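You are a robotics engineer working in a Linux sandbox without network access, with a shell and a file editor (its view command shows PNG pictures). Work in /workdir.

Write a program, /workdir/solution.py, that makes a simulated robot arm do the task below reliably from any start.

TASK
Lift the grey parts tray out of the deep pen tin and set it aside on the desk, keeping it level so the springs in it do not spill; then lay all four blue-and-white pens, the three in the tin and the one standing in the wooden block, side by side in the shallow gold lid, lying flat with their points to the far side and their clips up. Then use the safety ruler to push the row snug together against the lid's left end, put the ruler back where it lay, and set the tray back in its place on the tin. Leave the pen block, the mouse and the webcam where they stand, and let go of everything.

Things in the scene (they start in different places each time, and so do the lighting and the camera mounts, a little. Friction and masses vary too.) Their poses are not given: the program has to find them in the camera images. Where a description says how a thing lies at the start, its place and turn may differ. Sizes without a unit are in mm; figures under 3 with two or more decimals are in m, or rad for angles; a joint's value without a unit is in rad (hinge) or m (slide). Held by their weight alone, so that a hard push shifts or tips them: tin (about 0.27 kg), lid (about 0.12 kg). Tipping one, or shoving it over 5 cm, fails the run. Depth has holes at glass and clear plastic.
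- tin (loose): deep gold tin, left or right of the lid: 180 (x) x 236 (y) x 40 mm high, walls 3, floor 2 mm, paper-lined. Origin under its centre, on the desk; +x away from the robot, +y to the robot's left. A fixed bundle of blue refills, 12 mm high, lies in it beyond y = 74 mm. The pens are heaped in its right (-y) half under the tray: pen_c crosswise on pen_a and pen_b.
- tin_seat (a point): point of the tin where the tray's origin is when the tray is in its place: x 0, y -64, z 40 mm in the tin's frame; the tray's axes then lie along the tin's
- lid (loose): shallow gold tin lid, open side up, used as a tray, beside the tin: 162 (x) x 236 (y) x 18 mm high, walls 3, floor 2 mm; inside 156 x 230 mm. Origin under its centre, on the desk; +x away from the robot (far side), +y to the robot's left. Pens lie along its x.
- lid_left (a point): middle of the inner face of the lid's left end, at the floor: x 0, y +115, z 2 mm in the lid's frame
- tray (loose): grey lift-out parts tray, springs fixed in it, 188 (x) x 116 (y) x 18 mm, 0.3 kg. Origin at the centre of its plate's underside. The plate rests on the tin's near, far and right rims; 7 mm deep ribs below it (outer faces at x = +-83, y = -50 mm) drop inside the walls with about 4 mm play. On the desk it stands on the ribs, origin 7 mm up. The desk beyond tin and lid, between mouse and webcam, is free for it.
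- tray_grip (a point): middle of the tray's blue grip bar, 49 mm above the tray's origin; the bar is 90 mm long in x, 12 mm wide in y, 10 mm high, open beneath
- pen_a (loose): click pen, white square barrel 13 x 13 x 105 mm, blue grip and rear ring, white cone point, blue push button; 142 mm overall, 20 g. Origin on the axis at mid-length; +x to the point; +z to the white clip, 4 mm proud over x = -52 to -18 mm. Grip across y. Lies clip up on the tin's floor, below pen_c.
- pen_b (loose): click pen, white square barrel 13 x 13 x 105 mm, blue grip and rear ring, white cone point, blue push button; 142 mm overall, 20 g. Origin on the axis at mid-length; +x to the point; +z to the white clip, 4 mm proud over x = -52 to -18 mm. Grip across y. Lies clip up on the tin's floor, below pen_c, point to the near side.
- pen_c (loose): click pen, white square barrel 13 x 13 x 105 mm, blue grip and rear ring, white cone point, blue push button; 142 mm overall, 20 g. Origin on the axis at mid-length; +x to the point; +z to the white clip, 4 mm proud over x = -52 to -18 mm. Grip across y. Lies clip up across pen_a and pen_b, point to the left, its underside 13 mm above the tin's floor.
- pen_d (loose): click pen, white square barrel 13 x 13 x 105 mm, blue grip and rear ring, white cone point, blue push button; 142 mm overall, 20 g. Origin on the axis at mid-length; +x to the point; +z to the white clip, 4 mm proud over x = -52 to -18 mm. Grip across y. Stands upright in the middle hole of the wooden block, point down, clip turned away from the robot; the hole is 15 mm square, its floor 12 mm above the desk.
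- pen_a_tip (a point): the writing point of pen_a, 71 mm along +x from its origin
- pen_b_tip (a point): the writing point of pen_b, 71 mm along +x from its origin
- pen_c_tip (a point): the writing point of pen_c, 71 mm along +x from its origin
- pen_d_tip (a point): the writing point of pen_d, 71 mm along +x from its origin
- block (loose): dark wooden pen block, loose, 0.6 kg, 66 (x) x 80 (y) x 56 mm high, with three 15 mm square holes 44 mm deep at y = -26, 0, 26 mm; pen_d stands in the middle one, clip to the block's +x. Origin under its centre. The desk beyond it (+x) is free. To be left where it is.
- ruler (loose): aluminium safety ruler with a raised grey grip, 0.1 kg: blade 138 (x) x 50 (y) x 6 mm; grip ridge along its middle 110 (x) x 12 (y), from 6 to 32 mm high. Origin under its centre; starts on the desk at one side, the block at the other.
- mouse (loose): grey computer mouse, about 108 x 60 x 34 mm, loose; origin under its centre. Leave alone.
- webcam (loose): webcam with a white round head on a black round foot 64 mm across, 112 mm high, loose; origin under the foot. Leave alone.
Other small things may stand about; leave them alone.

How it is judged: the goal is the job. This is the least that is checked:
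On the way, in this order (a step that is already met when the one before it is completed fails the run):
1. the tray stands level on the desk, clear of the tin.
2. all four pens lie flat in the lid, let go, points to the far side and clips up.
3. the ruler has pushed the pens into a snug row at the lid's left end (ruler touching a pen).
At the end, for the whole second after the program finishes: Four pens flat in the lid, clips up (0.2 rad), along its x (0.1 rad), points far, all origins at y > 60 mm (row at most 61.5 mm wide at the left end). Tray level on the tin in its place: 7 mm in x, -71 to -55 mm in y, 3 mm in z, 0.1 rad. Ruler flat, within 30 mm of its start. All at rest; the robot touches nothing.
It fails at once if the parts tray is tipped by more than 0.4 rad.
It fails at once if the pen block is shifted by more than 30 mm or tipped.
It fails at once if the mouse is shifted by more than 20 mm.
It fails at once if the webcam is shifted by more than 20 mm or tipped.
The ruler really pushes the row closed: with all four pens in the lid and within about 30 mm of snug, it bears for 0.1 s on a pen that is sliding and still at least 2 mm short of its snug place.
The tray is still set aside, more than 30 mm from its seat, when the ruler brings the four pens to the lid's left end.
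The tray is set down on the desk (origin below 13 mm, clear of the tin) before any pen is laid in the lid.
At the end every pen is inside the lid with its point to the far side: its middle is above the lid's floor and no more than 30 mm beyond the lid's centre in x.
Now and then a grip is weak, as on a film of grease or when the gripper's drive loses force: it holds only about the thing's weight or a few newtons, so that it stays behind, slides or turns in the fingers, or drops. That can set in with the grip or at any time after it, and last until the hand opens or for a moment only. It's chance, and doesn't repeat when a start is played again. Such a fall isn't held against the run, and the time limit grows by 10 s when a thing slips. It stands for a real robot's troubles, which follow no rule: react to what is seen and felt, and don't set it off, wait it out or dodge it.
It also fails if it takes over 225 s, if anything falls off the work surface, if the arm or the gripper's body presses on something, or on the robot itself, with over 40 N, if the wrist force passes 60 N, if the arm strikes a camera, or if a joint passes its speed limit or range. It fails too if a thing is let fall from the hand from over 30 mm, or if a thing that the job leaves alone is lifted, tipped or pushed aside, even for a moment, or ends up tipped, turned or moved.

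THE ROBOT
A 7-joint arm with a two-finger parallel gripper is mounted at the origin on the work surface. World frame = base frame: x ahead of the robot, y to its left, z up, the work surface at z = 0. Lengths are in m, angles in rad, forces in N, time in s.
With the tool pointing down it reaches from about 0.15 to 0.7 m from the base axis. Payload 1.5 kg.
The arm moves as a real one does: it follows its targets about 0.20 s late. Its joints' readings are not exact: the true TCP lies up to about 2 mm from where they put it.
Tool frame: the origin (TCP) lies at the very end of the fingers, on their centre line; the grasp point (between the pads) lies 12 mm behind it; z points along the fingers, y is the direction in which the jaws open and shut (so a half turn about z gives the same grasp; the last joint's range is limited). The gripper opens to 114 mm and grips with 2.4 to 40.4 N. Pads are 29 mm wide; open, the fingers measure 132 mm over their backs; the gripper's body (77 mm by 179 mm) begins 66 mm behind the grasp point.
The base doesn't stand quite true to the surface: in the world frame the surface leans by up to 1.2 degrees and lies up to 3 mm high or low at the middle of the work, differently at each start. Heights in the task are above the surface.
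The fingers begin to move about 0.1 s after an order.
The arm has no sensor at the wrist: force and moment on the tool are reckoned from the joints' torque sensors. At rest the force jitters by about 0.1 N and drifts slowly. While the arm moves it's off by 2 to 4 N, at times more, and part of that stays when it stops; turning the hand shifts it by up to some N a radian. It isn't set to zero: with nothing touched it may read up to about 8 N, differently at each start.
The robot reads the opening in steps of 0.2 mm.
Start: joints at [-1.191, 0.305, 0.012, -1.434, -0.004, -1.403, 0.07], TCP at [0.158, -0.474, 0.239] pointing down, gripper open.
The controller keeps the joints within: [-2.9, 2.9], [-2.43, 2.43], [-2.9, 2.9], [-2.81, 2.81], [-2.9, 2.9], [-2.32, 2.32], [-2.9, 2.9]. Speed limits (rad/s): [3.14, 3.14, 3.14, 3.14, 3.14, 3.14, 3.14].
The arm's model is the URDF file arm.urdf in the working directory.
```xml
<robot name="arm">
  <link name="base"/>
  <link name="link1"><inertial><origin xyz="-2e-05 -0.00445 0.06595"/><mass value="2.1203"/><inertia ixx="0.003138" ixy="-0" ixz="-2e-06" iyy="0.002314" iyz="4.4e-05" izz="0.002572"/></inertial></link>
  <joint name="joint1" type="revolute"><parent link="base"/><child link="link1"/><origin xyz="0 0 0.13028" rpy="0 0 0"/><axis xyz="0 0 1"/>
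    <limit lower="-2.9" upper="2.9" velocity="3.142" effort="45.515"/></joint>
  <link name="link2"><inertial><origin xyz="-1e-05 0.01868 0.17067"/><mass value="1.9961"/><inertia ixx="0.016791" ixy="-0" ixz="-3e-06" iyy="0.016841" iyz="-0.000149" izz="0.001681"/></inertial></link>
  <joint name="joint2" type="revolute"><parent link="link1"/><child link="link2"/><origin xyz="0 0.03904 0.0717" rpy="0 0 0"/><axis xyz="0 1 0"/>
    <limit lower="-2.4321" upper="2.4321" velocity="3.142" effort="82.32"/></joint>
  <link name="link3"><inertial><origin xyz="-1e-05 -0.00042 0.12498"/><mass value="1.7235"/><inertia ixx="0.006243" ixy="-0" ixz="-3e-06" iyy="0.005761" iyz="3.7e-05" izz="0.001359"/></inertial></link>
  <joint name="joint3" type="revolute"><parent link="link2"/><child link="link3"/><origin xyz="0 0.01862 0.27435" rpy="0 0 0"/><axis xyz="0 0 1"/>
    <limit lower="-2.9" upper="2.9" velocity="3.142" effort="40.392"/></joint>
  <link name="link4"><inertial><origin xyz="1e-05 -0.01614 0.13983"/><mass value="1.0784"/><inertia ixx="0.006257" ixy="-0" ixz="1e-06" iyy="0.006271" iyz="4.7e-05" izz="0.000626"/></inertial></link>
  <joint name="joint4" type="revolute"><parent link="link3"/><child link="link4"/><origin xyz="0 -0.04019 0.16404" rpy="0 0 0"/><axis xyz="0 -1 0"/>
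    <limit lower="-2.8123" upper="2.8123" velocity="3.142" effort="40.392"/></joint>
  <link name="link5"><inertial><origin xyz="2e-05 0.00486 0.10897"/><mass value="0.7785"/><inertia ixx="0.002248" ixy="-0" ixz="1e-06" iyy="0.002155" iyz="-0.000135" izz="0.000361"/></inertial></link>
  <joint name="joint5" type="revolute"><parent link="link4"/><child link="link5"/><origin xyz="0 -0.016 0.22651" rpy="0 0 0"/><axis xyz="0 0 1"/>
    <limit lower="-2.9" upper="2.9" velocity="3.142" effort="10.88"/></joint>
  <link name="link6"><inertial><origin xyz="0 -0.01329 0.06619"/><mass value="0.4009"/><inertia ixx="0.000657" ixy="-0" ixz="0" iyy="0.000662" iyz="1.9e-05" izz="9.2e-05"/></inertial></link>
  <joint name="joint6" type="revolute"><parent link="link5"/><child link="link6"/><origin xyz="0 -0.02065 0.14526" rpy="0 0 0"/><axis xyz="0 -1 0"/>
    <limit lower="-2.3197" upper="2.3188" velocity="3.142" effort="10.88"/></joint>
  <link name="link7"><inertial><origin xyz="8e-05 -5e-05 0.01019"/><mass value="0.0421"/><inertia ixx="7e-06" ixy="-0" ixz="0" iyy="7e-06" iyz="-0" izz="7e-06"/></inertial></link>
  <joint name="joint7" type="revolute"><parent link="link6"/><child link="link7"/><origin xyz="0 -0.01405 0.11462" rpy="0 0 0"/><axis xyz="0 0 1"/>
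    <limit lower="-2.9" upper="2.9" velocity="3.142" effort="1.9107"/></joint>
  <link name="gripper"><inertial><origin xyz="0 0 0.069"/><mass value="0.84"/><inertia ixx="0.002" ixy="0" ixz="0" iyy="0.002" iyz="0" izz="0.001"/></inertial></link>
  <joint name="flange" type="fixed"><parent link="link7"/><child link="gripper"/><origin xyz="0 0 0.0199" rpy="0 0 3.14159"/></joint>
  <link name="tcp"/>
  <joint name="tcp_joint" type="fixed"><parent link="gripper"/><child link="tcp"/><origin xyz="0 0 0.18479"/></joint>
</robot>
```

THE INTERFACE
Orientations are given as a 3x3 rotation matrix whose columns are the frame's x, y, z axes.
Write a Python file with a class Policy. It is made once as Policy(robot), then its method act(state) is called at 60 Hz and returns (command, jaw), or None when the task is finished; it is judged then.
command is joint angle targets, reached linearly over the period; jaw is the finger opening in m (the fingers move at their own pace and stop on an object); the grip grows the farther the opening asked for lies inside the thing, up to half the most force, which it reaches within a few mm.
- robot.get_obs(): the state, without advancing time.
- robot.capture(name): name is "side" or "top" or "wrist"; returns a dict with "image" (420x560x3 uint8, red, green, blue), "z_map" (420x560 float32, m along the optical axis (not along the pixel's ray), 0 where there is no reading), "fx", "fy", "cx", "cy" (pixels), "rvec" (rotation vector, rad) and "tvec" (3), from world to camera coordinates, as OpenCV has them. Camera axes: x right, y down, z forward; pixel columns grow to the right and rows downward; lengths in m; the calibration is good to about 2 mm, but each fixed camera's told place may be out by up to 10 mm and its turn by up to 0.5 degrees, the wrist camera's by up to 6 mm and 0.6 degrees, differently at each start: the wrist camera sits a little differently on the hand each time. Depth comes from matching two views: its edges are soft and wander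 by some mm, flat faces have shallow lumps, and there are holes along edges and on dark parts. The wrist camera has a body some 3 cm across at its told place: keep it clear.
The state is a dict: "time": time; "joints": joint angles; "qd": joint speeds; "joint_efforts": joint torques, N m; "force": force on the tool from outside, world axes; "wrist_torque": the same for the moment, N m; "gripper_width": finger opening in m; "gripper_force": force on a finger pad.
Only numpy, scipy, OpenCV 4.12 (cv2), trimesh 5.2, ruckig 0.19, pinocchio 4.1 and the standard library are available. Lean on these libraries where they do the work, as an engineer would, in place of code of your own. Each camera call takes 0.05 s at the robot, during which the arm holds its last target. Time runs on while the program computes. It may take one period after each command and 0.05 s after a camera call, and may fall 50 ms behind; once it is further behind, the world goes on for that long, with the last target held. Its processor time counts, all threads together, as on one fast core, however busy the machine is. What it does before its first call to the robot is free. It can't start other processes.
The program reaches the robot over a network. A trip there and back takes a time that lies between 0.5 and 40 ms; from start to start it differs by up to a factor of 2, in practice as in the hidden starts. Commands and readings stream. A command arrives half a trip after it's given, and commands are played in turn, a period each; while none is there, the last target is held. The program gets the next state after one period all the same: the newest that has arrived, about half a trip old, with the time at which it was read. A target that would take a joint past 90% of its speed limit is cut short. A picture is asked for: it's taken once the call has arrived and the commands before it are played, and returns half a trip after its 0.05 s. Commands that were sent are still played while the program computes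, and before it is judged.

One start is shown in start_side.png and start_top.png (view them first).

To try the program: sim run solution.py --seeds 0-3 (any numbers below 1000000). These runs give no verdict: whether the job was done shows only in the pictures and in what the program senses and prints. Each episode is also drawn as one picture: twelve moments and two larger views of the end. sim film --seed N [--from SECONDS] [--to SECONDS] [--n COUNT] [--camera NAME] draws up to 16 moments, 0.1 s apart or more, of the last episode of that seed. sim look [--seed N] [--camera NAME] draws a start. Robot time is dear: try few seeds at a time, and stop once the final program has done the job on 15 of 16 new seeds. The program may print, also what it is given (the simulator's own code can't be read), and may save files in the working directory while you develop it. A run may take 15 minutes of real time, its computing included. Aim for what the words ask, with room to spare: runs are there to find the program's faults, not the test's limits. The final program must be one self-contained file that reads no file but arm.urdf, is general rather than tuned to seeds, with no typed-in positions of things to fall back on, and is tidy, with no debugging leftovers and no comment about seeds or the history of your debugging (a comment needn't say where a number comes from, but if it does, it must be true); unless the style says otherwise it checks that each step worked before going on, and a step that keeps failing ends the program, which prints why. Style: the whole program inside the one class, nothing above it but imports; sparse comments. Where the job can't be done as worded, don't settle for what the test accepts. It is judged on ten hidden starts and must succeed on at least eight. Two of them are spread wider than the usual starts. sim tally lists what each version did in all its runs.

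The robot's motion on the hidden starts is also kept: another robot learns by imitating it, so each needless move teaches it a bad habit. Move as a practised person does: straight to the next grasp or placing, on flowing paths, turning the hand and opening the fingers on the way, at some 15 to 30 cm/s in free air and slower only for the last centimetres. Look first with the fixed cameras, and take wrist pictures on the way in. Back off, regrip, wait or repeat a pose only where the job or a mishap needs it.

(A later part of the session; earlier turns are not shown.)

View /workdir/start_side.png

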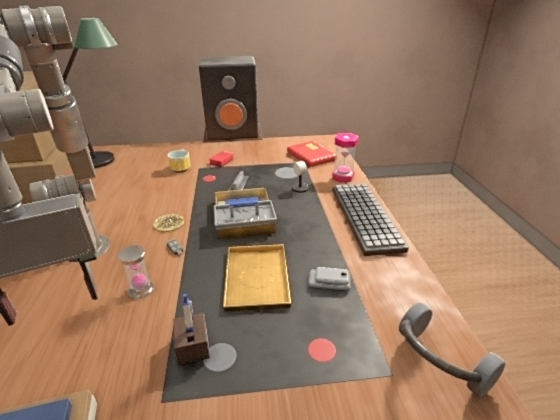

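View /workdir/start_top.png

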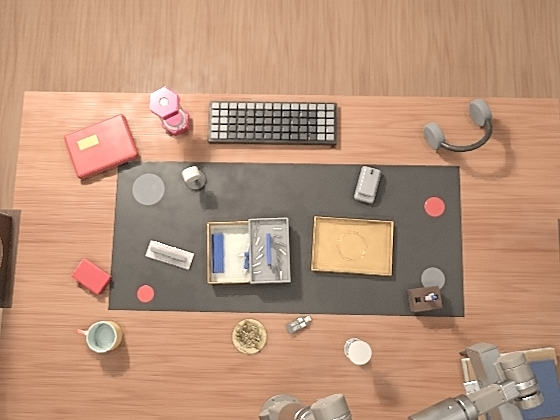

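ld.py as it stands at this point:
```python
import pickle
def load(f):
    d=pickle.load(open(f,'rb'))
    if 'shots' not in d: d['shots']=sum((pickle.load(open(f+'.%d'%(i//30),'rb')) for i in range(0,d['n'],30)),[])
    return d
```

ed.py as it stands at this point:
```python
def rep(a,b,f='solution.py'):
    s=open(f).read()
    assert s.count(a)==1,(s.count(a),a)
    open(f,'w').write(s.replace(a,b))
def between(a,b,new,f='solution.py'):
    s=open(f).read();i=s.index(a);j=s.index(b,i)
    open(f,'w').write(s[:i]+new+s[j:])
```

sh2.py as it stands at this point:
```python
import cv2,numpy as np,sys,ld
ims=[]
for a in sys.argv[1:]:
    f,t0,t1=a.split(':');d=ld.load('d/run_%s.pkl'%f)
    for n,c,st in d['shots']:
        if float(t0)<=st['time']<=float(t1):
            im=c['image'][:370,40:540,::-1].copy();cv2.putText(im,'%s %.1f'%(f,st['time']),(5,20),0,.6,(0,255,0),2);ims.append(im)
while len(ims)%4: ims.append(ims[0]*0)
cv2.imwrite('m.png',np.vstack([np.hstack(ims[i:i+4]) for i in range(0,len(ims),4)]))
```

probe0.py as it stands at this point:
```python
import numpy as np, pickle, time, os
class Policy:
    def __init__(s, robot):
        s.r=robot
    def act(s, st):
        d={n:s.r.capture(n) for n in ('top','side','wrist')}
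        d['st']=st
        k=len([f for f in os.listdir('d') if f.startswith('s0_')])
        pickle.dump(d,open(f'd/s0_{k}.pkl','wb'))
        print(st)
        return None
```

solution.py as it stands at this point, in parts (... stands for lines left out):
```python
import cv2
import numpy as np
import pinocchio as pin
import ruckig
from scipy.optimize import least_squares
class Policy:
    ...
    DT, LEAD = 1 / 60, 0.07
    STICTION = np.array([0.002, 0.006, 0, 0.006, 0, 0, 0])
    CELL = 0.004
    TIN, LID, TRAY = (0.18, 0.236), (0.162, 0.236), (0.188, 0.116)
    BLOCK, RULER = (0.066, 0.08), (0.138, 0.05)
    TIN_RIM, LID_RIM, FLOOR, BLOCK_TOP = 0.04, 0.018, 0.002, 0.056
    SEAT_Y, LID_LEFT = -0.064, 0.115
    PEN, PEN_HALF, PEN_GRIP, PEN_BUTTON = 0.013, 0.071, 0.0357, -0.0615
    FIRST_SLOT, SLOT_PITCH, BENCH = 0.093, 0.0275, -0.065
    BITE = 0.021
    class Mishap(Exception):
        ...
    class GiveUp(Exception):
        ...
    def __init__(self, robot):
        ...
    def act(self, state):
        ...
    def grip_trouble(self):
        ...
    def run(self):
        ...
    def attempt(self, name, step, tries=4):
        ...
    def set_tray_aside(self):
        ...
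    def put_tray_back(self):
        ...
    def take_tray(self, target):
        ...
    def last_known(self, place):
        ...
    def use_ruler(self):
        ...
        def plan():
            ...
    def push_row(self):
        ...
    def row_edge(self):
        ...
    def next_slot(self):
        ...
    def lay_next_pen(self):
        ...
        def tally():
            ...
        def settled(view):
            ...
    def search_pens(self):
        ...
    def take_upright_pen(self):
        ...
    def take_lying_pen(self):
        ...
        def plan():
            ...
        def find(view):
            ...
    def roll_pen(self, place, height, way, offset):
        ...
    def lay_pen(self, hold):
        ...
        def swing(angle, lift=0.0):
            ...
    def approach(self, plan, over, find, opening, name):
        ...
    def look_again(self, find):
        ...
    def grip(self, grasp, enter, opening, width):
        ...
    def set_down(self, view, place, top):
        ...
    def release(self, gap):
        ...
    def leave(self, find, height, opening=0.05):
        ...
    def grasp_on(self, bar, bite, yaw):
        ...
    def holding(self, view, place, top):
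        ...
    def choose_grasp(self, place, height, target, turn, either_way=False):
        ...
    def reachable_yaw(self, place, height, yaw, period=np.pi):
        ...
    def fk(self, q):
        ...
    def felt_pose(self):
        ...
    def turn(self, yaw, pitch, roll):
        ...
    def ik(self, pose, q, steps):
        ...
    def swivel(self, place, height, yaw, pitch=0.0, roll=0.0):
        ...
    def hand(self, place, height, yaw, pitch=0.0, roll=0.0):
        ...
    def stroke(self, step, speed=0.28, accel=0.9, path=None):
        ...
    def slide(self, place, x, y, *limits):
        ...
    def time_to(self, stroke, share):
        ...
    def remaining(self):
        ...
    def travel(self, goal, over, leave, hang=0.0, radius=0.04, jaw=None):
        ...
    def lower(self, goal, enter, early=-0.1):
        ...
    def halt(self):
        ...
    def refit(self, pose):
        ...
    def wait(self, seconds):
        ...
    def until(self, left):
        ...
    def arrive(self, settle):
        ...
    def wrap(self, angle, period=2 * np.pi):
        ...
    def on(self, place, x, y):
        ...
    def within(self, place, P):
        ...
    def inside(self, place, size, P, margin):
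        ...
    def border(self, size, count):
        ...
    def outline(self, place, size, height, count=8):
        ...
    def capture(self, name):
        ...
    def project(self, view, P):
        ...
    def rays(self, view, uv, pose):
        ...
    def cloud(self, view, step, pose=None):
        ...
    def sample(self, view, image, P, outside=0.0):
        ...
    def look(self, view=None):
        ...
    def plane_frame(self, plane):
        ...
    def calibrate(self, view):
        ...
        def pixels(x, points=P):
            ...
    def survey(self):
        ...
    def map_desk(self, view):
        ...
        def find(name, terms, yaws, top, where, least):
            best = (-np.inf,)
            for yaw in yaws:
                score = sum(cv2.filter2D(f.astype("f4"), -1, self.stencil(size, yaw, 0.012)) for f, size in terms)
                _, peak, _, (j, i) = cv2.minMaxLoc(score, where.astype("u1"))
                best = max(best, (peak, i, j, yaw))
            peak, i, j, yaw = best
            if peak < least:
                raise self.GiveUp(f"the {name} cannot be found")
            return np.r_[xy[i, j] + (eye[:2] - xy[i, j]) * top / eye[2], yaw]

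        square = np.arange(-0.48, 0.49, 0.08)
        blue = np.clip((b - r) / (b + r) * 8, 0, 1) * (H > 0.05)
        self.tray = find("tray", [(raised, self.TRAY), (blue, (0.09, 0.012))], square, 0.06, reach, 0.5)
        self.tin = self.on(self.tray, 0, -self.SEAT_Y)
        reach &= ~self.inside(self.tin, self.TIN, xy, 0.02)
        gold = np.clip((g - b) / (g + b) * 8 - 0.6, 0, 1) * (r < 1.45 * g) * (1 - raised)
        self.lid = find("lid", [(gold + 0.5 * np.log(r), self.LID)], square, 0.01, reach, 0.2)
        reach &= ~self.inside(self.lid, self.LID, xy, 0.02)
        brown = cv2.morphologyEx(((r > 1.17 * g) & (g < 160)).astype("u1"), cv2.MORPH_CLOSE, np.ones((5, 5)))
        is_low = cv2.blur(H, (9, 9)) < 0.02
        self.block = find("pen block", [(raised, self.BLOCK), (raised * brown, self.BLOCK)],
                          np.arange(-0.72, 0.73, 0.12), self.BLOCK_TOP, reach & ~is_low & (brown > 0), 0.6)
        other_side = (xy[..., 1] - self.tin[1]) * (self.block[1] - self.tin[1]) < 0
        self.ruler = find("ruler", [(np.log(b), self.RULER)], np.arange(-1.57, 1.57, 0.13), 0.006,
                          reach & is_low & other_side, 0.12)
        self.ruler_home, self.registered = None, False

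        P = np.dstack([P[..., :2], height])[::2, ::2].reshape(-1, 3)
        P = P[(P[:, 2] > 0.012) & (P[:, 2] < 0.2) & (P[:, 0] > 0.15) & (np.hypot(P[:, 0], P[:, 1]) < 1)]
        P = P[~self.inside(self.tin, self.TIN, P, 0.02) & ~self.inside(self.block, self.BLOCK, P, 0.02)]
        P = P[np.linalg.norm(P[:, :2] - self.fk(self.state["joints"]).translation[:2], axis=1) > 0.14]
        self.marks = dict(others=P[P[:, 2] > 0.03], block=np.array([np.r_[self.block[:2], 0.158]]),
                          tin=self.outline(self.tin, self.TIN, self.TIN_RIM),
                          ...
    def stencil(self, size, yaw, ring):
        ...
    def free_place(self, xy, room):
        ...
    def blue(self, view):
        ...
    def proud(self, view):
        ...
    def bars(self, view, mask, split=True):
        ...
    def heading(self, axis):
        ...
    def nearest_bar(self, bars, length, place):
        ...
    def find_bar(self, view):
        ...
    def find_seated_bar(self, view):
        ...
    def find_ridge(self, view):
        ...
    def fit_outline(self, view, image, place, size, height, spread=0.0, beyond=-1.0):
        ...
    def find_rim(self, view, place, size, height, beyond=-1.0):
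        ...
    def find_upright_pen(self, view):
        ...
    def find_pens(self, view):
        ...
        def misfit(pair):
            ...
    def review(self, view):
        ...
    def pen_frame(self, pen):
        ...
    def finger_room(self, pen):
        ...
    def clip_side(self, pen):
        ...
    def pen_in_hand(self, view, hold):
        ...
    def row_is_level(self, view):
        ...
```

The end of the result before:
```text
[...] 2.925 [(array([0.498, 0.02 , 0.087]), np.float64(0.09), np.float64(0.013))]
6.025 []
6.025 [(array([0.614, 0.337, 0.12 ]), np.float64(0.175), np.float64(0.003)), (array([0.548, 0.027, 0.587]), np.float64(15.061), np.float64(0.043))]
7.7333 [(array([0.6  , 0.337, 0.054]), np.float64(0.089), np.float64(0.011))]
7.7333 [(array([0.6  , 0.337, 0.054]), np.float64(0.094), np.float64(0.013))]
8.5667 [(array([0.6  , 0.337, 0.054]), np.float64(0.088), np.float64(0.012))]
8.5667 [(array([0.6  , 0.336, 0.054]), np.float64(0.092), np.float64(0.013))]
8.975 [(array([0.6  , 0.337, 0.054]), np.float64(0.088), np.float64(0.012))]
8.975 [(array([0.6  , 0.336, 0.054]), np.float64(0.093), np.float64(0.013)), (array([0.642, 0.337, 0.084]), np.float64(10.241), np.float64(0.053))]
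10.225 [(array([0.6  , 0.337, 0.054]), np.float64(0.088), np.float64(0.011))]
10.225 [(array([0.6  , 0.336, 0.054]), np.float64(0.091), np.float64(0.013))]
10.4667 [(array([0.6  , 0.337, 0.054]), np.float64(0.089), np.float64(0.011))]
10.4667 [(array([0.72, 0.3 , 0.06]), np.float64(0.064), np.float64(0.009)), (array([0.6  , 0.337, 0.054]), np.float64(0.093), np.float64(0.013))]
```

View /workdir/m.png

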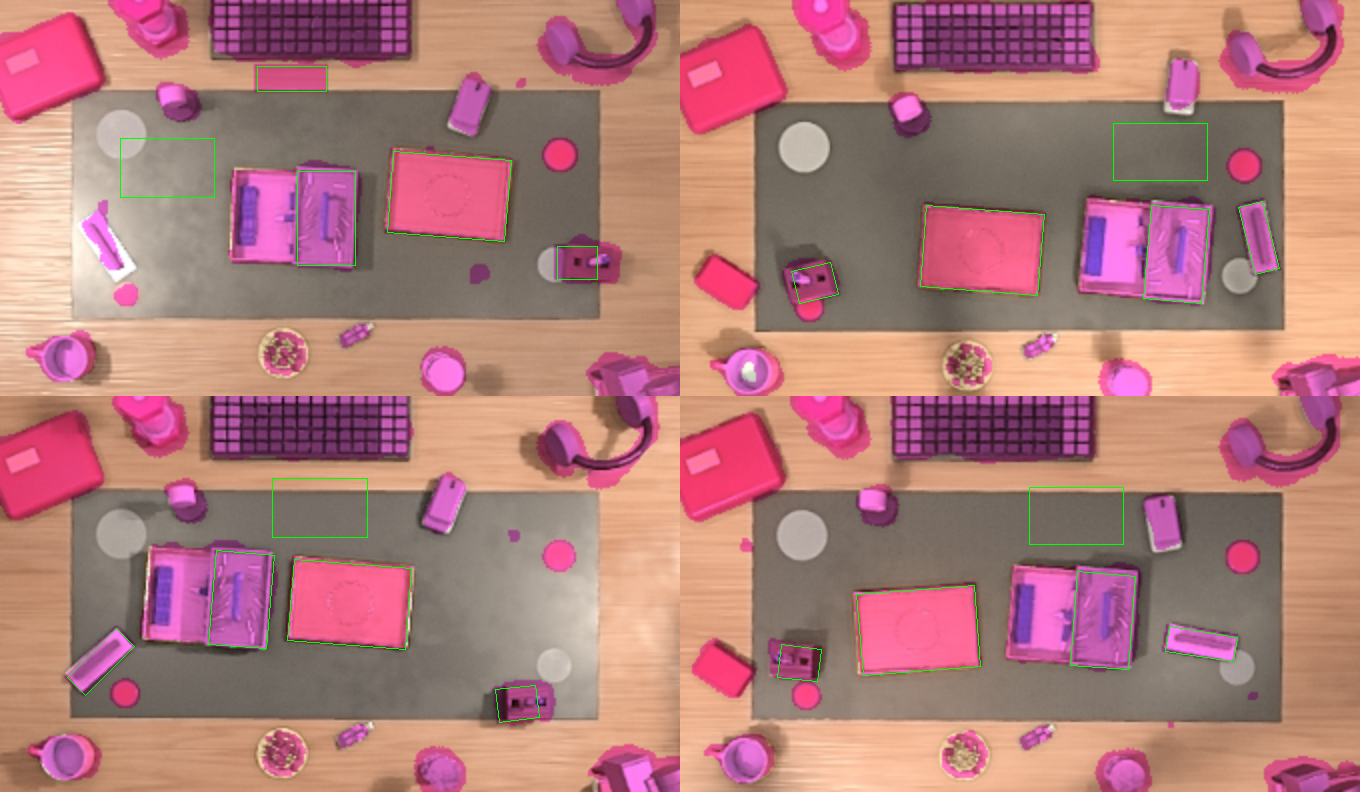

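```bash
cd /workdir; sed -i "s/k=len(.*/k=int(np.abs(d['top']['tvec']).sum()*1e7)/; s/s0_{k}/s1_{k}/; s/print(st)/print(k)/; s/('top','side','wrist')/('top','wrist')/" probe0.py; sim run probe0.py --seeds 20-55 | grep -E "^seed|^    [0-9]" | awk '/^seed/{s=$2;next}{print s,$1}' | tr -d : > map.txt; while read s k; do mv d/s1_$k.pkl d/s0_$s.pkl; done < map.txt
python3 - <<'E'
import ld,pickle
for s,f in ((13,'515_27'),(11,'443_-313'),(12,'545_197'),(10,'502_-166')):
    S=ld.load('d/run_%s.pkl'%f)['shots'];pickle.dump(dict(top=S[0][1],wrist=S[1][1],st=S[1][2]),open(f'd/s0_{s}.pkl','wb'))
from ed import *
between('        other_side = ','        self.ruler_home, self.registered','''        other_side = (xy[..., 1] - self.tin[1]) * (self.block[1] - self.tin[1]) < 0
        grey = cv2.blur((r < 1.35 * b).astype("f4"), (9, 9)) > 0.7
        self.ruler = find("ruler", [(np.log(b), self.RULER), (np.clip(H / 0.02, -1, 1), (0.11, 0.024))],
                          np.arange(-1.57, 1.57, 0.13), 0.006, reach & is_low & grey & other_side, 0.2)
''')
rep('''            if peak < least:''','''            print("DBG %.2f"%peak,end=' ')
            if peak < least:''')
E
cat > an10.py <<'E'
exec(open('off.py').read())
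import sys
out=[]
fp=Policy.free_place
def g(s,xy,room): s.room=room;s.xy=xy;return fp(s,xy,room)
Policy.free_place=g
for f in sorted(glob.glob('d/s0_*.pkl'),key=lambda f:int(f[5:-4])):
    r=R();r.d=pickle.load(open(f,'rb'));p=Policy(r);p.state=r.d['st']
    try:p.survey()
    except p.GiveUp as e: print(f,e);continue
    print(f[5:-4],'r: blk %.3f rul %.3f tray %.3f lid %.3f'%tuple(np.hypot(*a[:2]) for a in (p.block,p.ruler,p.tray,p.on(p.lid,0,.09))),'yaw %.2f %.2f %.2f'%(p.block[2],p.tray[2],p.lid[2]),p.aside,((p.mount.translation-p.told_mount.translation)*1e3).round(1))
    v=p.capture('top');v['pose']=p.plane_frame(np.linalg.solve(p.prior[:,:5],p.prior[:,5])).inverse()*v['pose']
    im=p.sample(v,v['rgb'],np.dstack([p.xy,p.room*0]))[...,::-1].copy()
    for o,s in ((p.tray,p.TRAY),(p.aside,p.TRAY),(p.lid,p.LID),(p.block,p.BLOCK),(p.ruler,p.RULER)):
        b=cv2.boxPoints((tuple(o[:2]),s,np.degrees(o[2])));cv2.polylines(im,[np.round((b-p.xy[0,0])/.004)[:,::-1].astype('i4')],True,(0,255,0))
    im=im[::-1,::-1][15:-10,10:-10].copy();cv2.putText(im,f[5:-4],(3,14),0,.5,(255,0,0),2);out.append(im)
while len(out)%6: out.append(out[0]*0)
cv2.imwrite('m.png',np.vstack([np.hstack(out[i:i+6]) for i in range(0,len(out),6)]))
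E
python3 an10.py | sed 's/DBG //g'
```

View /workdir/m.png

```text
1.20 0.70 1.21 1.09 0 r: blk 0.720 rul 0.593 tray 0.530 lid 0.619 yaw -0.12 -0.08 -0.08 [ 0.712 -0.096 -1.571] [ 4.9 -1.4 -0. ]
1.19 0.80 1.33 1.06 1 r: blk 0.684 rul 0.619 tray 0.600 lid 0.573 yaw -0.24 0.00 0.00 [ 0.728  0.024 -1.571] [3.  4.  1.7]
1.20 0.79 1.19 0.95 2 r: blk 0.720 rul 0.655 tray 0.494 lid 0.522 yaw 0.12 0.00 -0.08 [ 0.696  0.    -1.571] [ 0.3 -0.2  3.3]
1.28 0.71 1.26 1.11 3 r: blk 0.636 rul 0.639 tray 0.509 lid 0.620 yaw -0.24 -0.08 0.00 [ 0.704 -0.048 -1.571] [ 3.8 -1.1  2.5]
1.21 0.81 1.22 1.17 4 r: blk 0.635 rul 0.543 tray 0.538 lid 0.513 yaw -0.36 -0.08 -0.08 [ 0.672  0.008 -0.08 ] [-0.7 -0.1 -3.6]
1.09 0.73 1.03 0.99 5 r: blk 0.629 rul 0.618 tray 0.523 lid 0.623 yaw 0.72 0.00 0.00 [ 0.712 -0.064  1.571] [ 0.9 -1.8  5.2]
1.31 0.83 1.25 1.13 6 r: blk 0.628 rul 0.650 tray 0.479 lid 0.539 yaw 0.24 0.00 -0.08 [ 0.688  0.032 -1.571] [-3.8 -1.7 -1.5]
1.21 0.76 1.26 1.09 7 r: blk 0.628 rul 0.612 tray 0.610 lid 0.608 yaw -0.24 0.00 0.08 [ 0.408  0.12  -1.571] [0.8 1.6 2.3]
1.28 0.66 1.23 0.91 10 r: blk 0.607 rul 0.585 tray 0.529 lid 0.559 yaw -0.12 -0.08 0.08 [ 0.712 -0.112 -1.571] [ 4.1  4.2 -2.2]
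1.30 0.81 1.09 0.96 11 r: blk 0.563 rul 0.674 tray 0.543 lid 0.487 yaw 0.24 -0.08 -0.08 [ 0.648 -0.28  -1.571] [ 5.1 -2.  -0.9]
1.23 0.75 1.11 1.15 12 r: blk 0.489 rul 0.639 tray 0.579 lid 0.547 yaw 0.12 -0.08 -0.08 [ 0.728  0.04  -1.571] [-1.2  0.7  4.4]
1.23 0.75 1.00 0.56 13 r: blk 0.638 rul 0.655 tray 0.515 lid 0.581 yaw 0.00 0.00 -0.08 [ 0.72   0.024 -1.571] [ 0.5 -3.9  3.4]
1.35 0.68 1.12 0.99 20 r: blk 0.627 rul 0.520 tray 0.504 lid 0.517 yaw 0.00 0.00 0.08 [ 0.704 -0.04   1.571] [0.4 0.1 3.2]
1.13 0.55 1.25 0.87 21 r: blk 0.566 rul 0.599 tray 0.633 lid 0.665 yaw -0.24 0.00 0.00 [ 0.416 -0.192  1.571] [-1.4  0.4  2.4]
1.23 0.78 1.06 1.02 22 r: blk 0.581 rul 0.596 tray 0.607 lid 0.591 yaw -0.24 0.00 0.08 [ 0.408  0.08  -1.571] [ 2.5 -0.3 -1.1]
1.26 0.78 1.08 1.05 23 r: blk 0.640 rul 0.574 tray 0.562 lid 0.584 yaw -0.36 -0.08 -0.08 [ 0.72  -0.072 -1.571] [ 2.  -0.9  5.8]
1.14 0.79 1.22 1.12 24 r: blk 0.580 rul 0.553 tray 0.573 lid 0.574 yaw 0.12 0.00 -0.08 [ 0.384  0.04  -1.571] [-4.2  4.8 -1.1]
1.08 0.63 1.29 0.77 25 r: blk 0.519 rul 0.641 tray 0.643 lid 0.558 yaw -0.24 0.00 0.08 [ 0.328 -0.336  0.   ] [3.  4.5 1.2]
1.07 0.74 1.14 1.09 26 r: blk 0.644 rul 0.520 tray 0.557 lid 0.591 yaw 0.24 0.08 -0.08 [ 0.704 -0.032  1.571] [5.2 0.6 1.9]
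1.23 0.82 1.12 1.14 27 r: blk 0.616 rul 0.506 tray 0.573 lid 0.524 yaw 0.12 0.00 -0.08 [ 0.72   0.04  -1.571] [ 0.  -3.6 -1.1]
1.25 0.80 1.10 0.82 28 r: blk 0.530 rul 0.697 tray 0.658 lid 0.610 yaw 0.48 -0.08 0.08 [ 0.4   -0.192 -0.08 ] [-2.4  2.8 -1.4]
1.22 0.79 1.17 0.93 29 r: blk 0.643 rul 0.441 tray 0.519 lid 0.606 yaw 0.00 0.00 0.00 [ 0.712 -0.088  1.571] [ 3.8 -0.9  3.7]
1.26 0.72 1.12 0.58 30 r: blk 0.502 rul 0.597 tray 0.557 lid 0.516 yaw 0.36 0.00 -0.08 [ 0.656 -0.112  1.571] [ 3.6  0.3 -1.8]
1.25 0.77 1.31 1.17 31 r: blk 0.621 rul 0.706 tray 0.552 lid 0.577 yaw 0.36 0.00 -0.08 [0.328 0.24  0.   ] [-2.6 -5.1  1.8]
1.15 0.83 1.11 0.65 32 r: blk 0.487 rul 0.636 tray 0.570 lid 0.531 yaw -0.36 0.00 0.00 [ 0.688 -0.072 -1.571] [0.1 0.6 3.2]
1.24 0.77 1.16 1.00 33 r: blk 0.618 rul 0.559 tray 0.498 lid 0.464 yaw 0.00 0.00 0.00 [0.68  0.032 0.   ] [-4.9 -1.1 -0.4]
1.22 0.71 1.12 0.81 34 r: blk 0.620 rul 0.579 tray 0.571 lid 0.620 yaw -0.12 0.00 0.08 [ 0.584 -0.336  0.   ] [4.1 2.  1.5]
1.26 0.70 0.89 0.98 35 r: blk 0.623 rul 0.657 tray 0.558 lid 0.555 yaw -0.36 0.08 0.08 [ 0.72  -0.088 -1.491] [ 4.2 -0.8 -3.1]
1.35 0.73 1.17 0.90 36 r: blk 0.608 rul 0.613 tray 0.510 lid 0.475 yaw -0.60 0.00 0.08 [ 0.656 -0.16   0.   ] [-0.4 -1.7 -2.1]
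1.34 0.83 1.18 0.91 37 r: blk 0.625 rul 0.577 tray 0.571 lid 0.587 yaw 0.12 0.00 -0.08 [ 0.368  0.12  -1.571] [ 1.8  1.9 -3. ]
1.16 0.69 1.19 0.89 38 r: blk 0.580 rul 0.692 tray 0.555 lid 0.488 yaw -0.24 0.00 0.00 [ 0.688 -0.24   0.   ] [ 3.4 -1.   2.5]
1.37 0.67 1.43 1.04 39 r: blk 0.620 rul 0.472 tray 0.493 lid 0.503 yaw 0.24 0.00 -0.08 [ 0.688  0.048 -1.571] [-1.6 -2.7  0.8]
1.10 0.72 1.13 0.93 40 r: blk 0.675 rul 0.581 tray 0.515 lid 0.522 yaw -0.24 -0.08 0.00 [ 0.712 -0.032 -1.651] [ 1.5  4.5 -3.7]
1.26 0.75 1.11 0.95 41 r: blk 0.520 rul 0.587 tray 0.515 lid 0.499 yaw 0.24 0.00 0.00 [ 0.688 -0.056  0.   ] [-2.5 -0.8  5.4]
1.41 0.73 1.32 1.00 42 r: blk 0.580 rul 0.526 tray 0.544 lid 0.522 yaw -0.24 0.00 0.08 [ 0.704 -0.08   1.571] [0.9 2.4 1.2]
1.34 0.78 1.27 0.95 43 r: blk 0.651 rul 0.635 tray 0.535 lid 0.544 yaw -0.12 0.08 0.00 [ 0.68  -0.08   1.651] [-3.8 -0.3  2. ]
1.32 0.76 1.30 0.98 44 r: blk 0.487 rul 0.573 tray 0.551 lid 0.625 yaw 0.00 0.08 0.00 [ 0.728 -0.048  1.651] [1.4 3.8 5. ]
1.26 0.77 1.26 1.01 45 r: blk 0.601 rul 0.554 tray 0.606 lid 0.523 yaw -0.48 0.08 0.08 [ 0.712 -0.16   1.651] [ 3.5 -0.2 -0.8]
1.29 0.82 1.18 1.05 46 r: blk 0.504 rul 0.694 tray 0.601 lid 0.610 yaw 0.24 0.00 0.08 [ 0.376 -0.36   0.   ] [-3.4  0.3  1. ]
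1.26 0.72 1.10 1.15 47 r: blk 0.703 rul 0.630 tray 0.560 lid 0.648 yaw 0.00 0.00 0.00 [ 0.552 -0.248  0.   ] [-1.8 -0.5 -3. ]
1.31 0.73 1.11 0.71 48 r: blk 0.638 rul 0.716 tray 0.615 lid 0.680 yaw -0.36 0.00 0.00 [ 0.584 -0.312  0.   ] [-4.9  3.  -0.9]
1.30 0.78 1.21 0.95 49 r: blk 0.619 rul 0.667 tray 0.663 lid 0.600 yaw 0.00 0.00 0.08 [ 0.36 -0.32  0.  ] [-2.  -2.3  1.6]
1.30 0.83 1.31 1.17 50 r: blk 0.485 rul 0.592 tray 0.492 lid 0.542 yaw 0.36 0.08 0.00 [ 0.672 -0.064  1.651] [ 0.3 -3.6  1.3]
1.37 0.81 1.25 1.05 51 r: blk 0.440 rul 0.563 tray 0.557 lid 0.585 yaw -0.12 0.00 0.00 [ 0.376  0.08  -1.571] [-1.2  2.  -4.1]
1.19 0.75 1.03 1.14 52 r: blk 0.593 rul 0.632 tray 0.640 lid 0.626 yaw -0.12 -0.08 -0.08 [ 0.392  0.224 -0.08 ] [ 4.5  0.4 -3.8]
1.23 0.71 1.18 1.14 53 r: blk 0.627 rul 0.624 tray 0.592 lid 0.590 yaw 0.12 0.08 0.00 [ 0.368 -0.152  0.08 ] [-1.   1.1 -2.1]
0.94 0.71 1.30 0.88 54 r: blk 0.495 rul 0.482 tray 0.564 lid 0.558 yaw 0.00 0.00 -0.08 [ 0.728  0.008 -1.571] [ 0.3  2.9 -3.1]
1.28 0.76 1.36 0.96 55 r: blk 0.558 rul 0.467 tray 0.589 lid 0.579 yaw 0.48 0.00 0.08 [0.344 0.24  0.   ] [-2.6  1.8  4.8]
```

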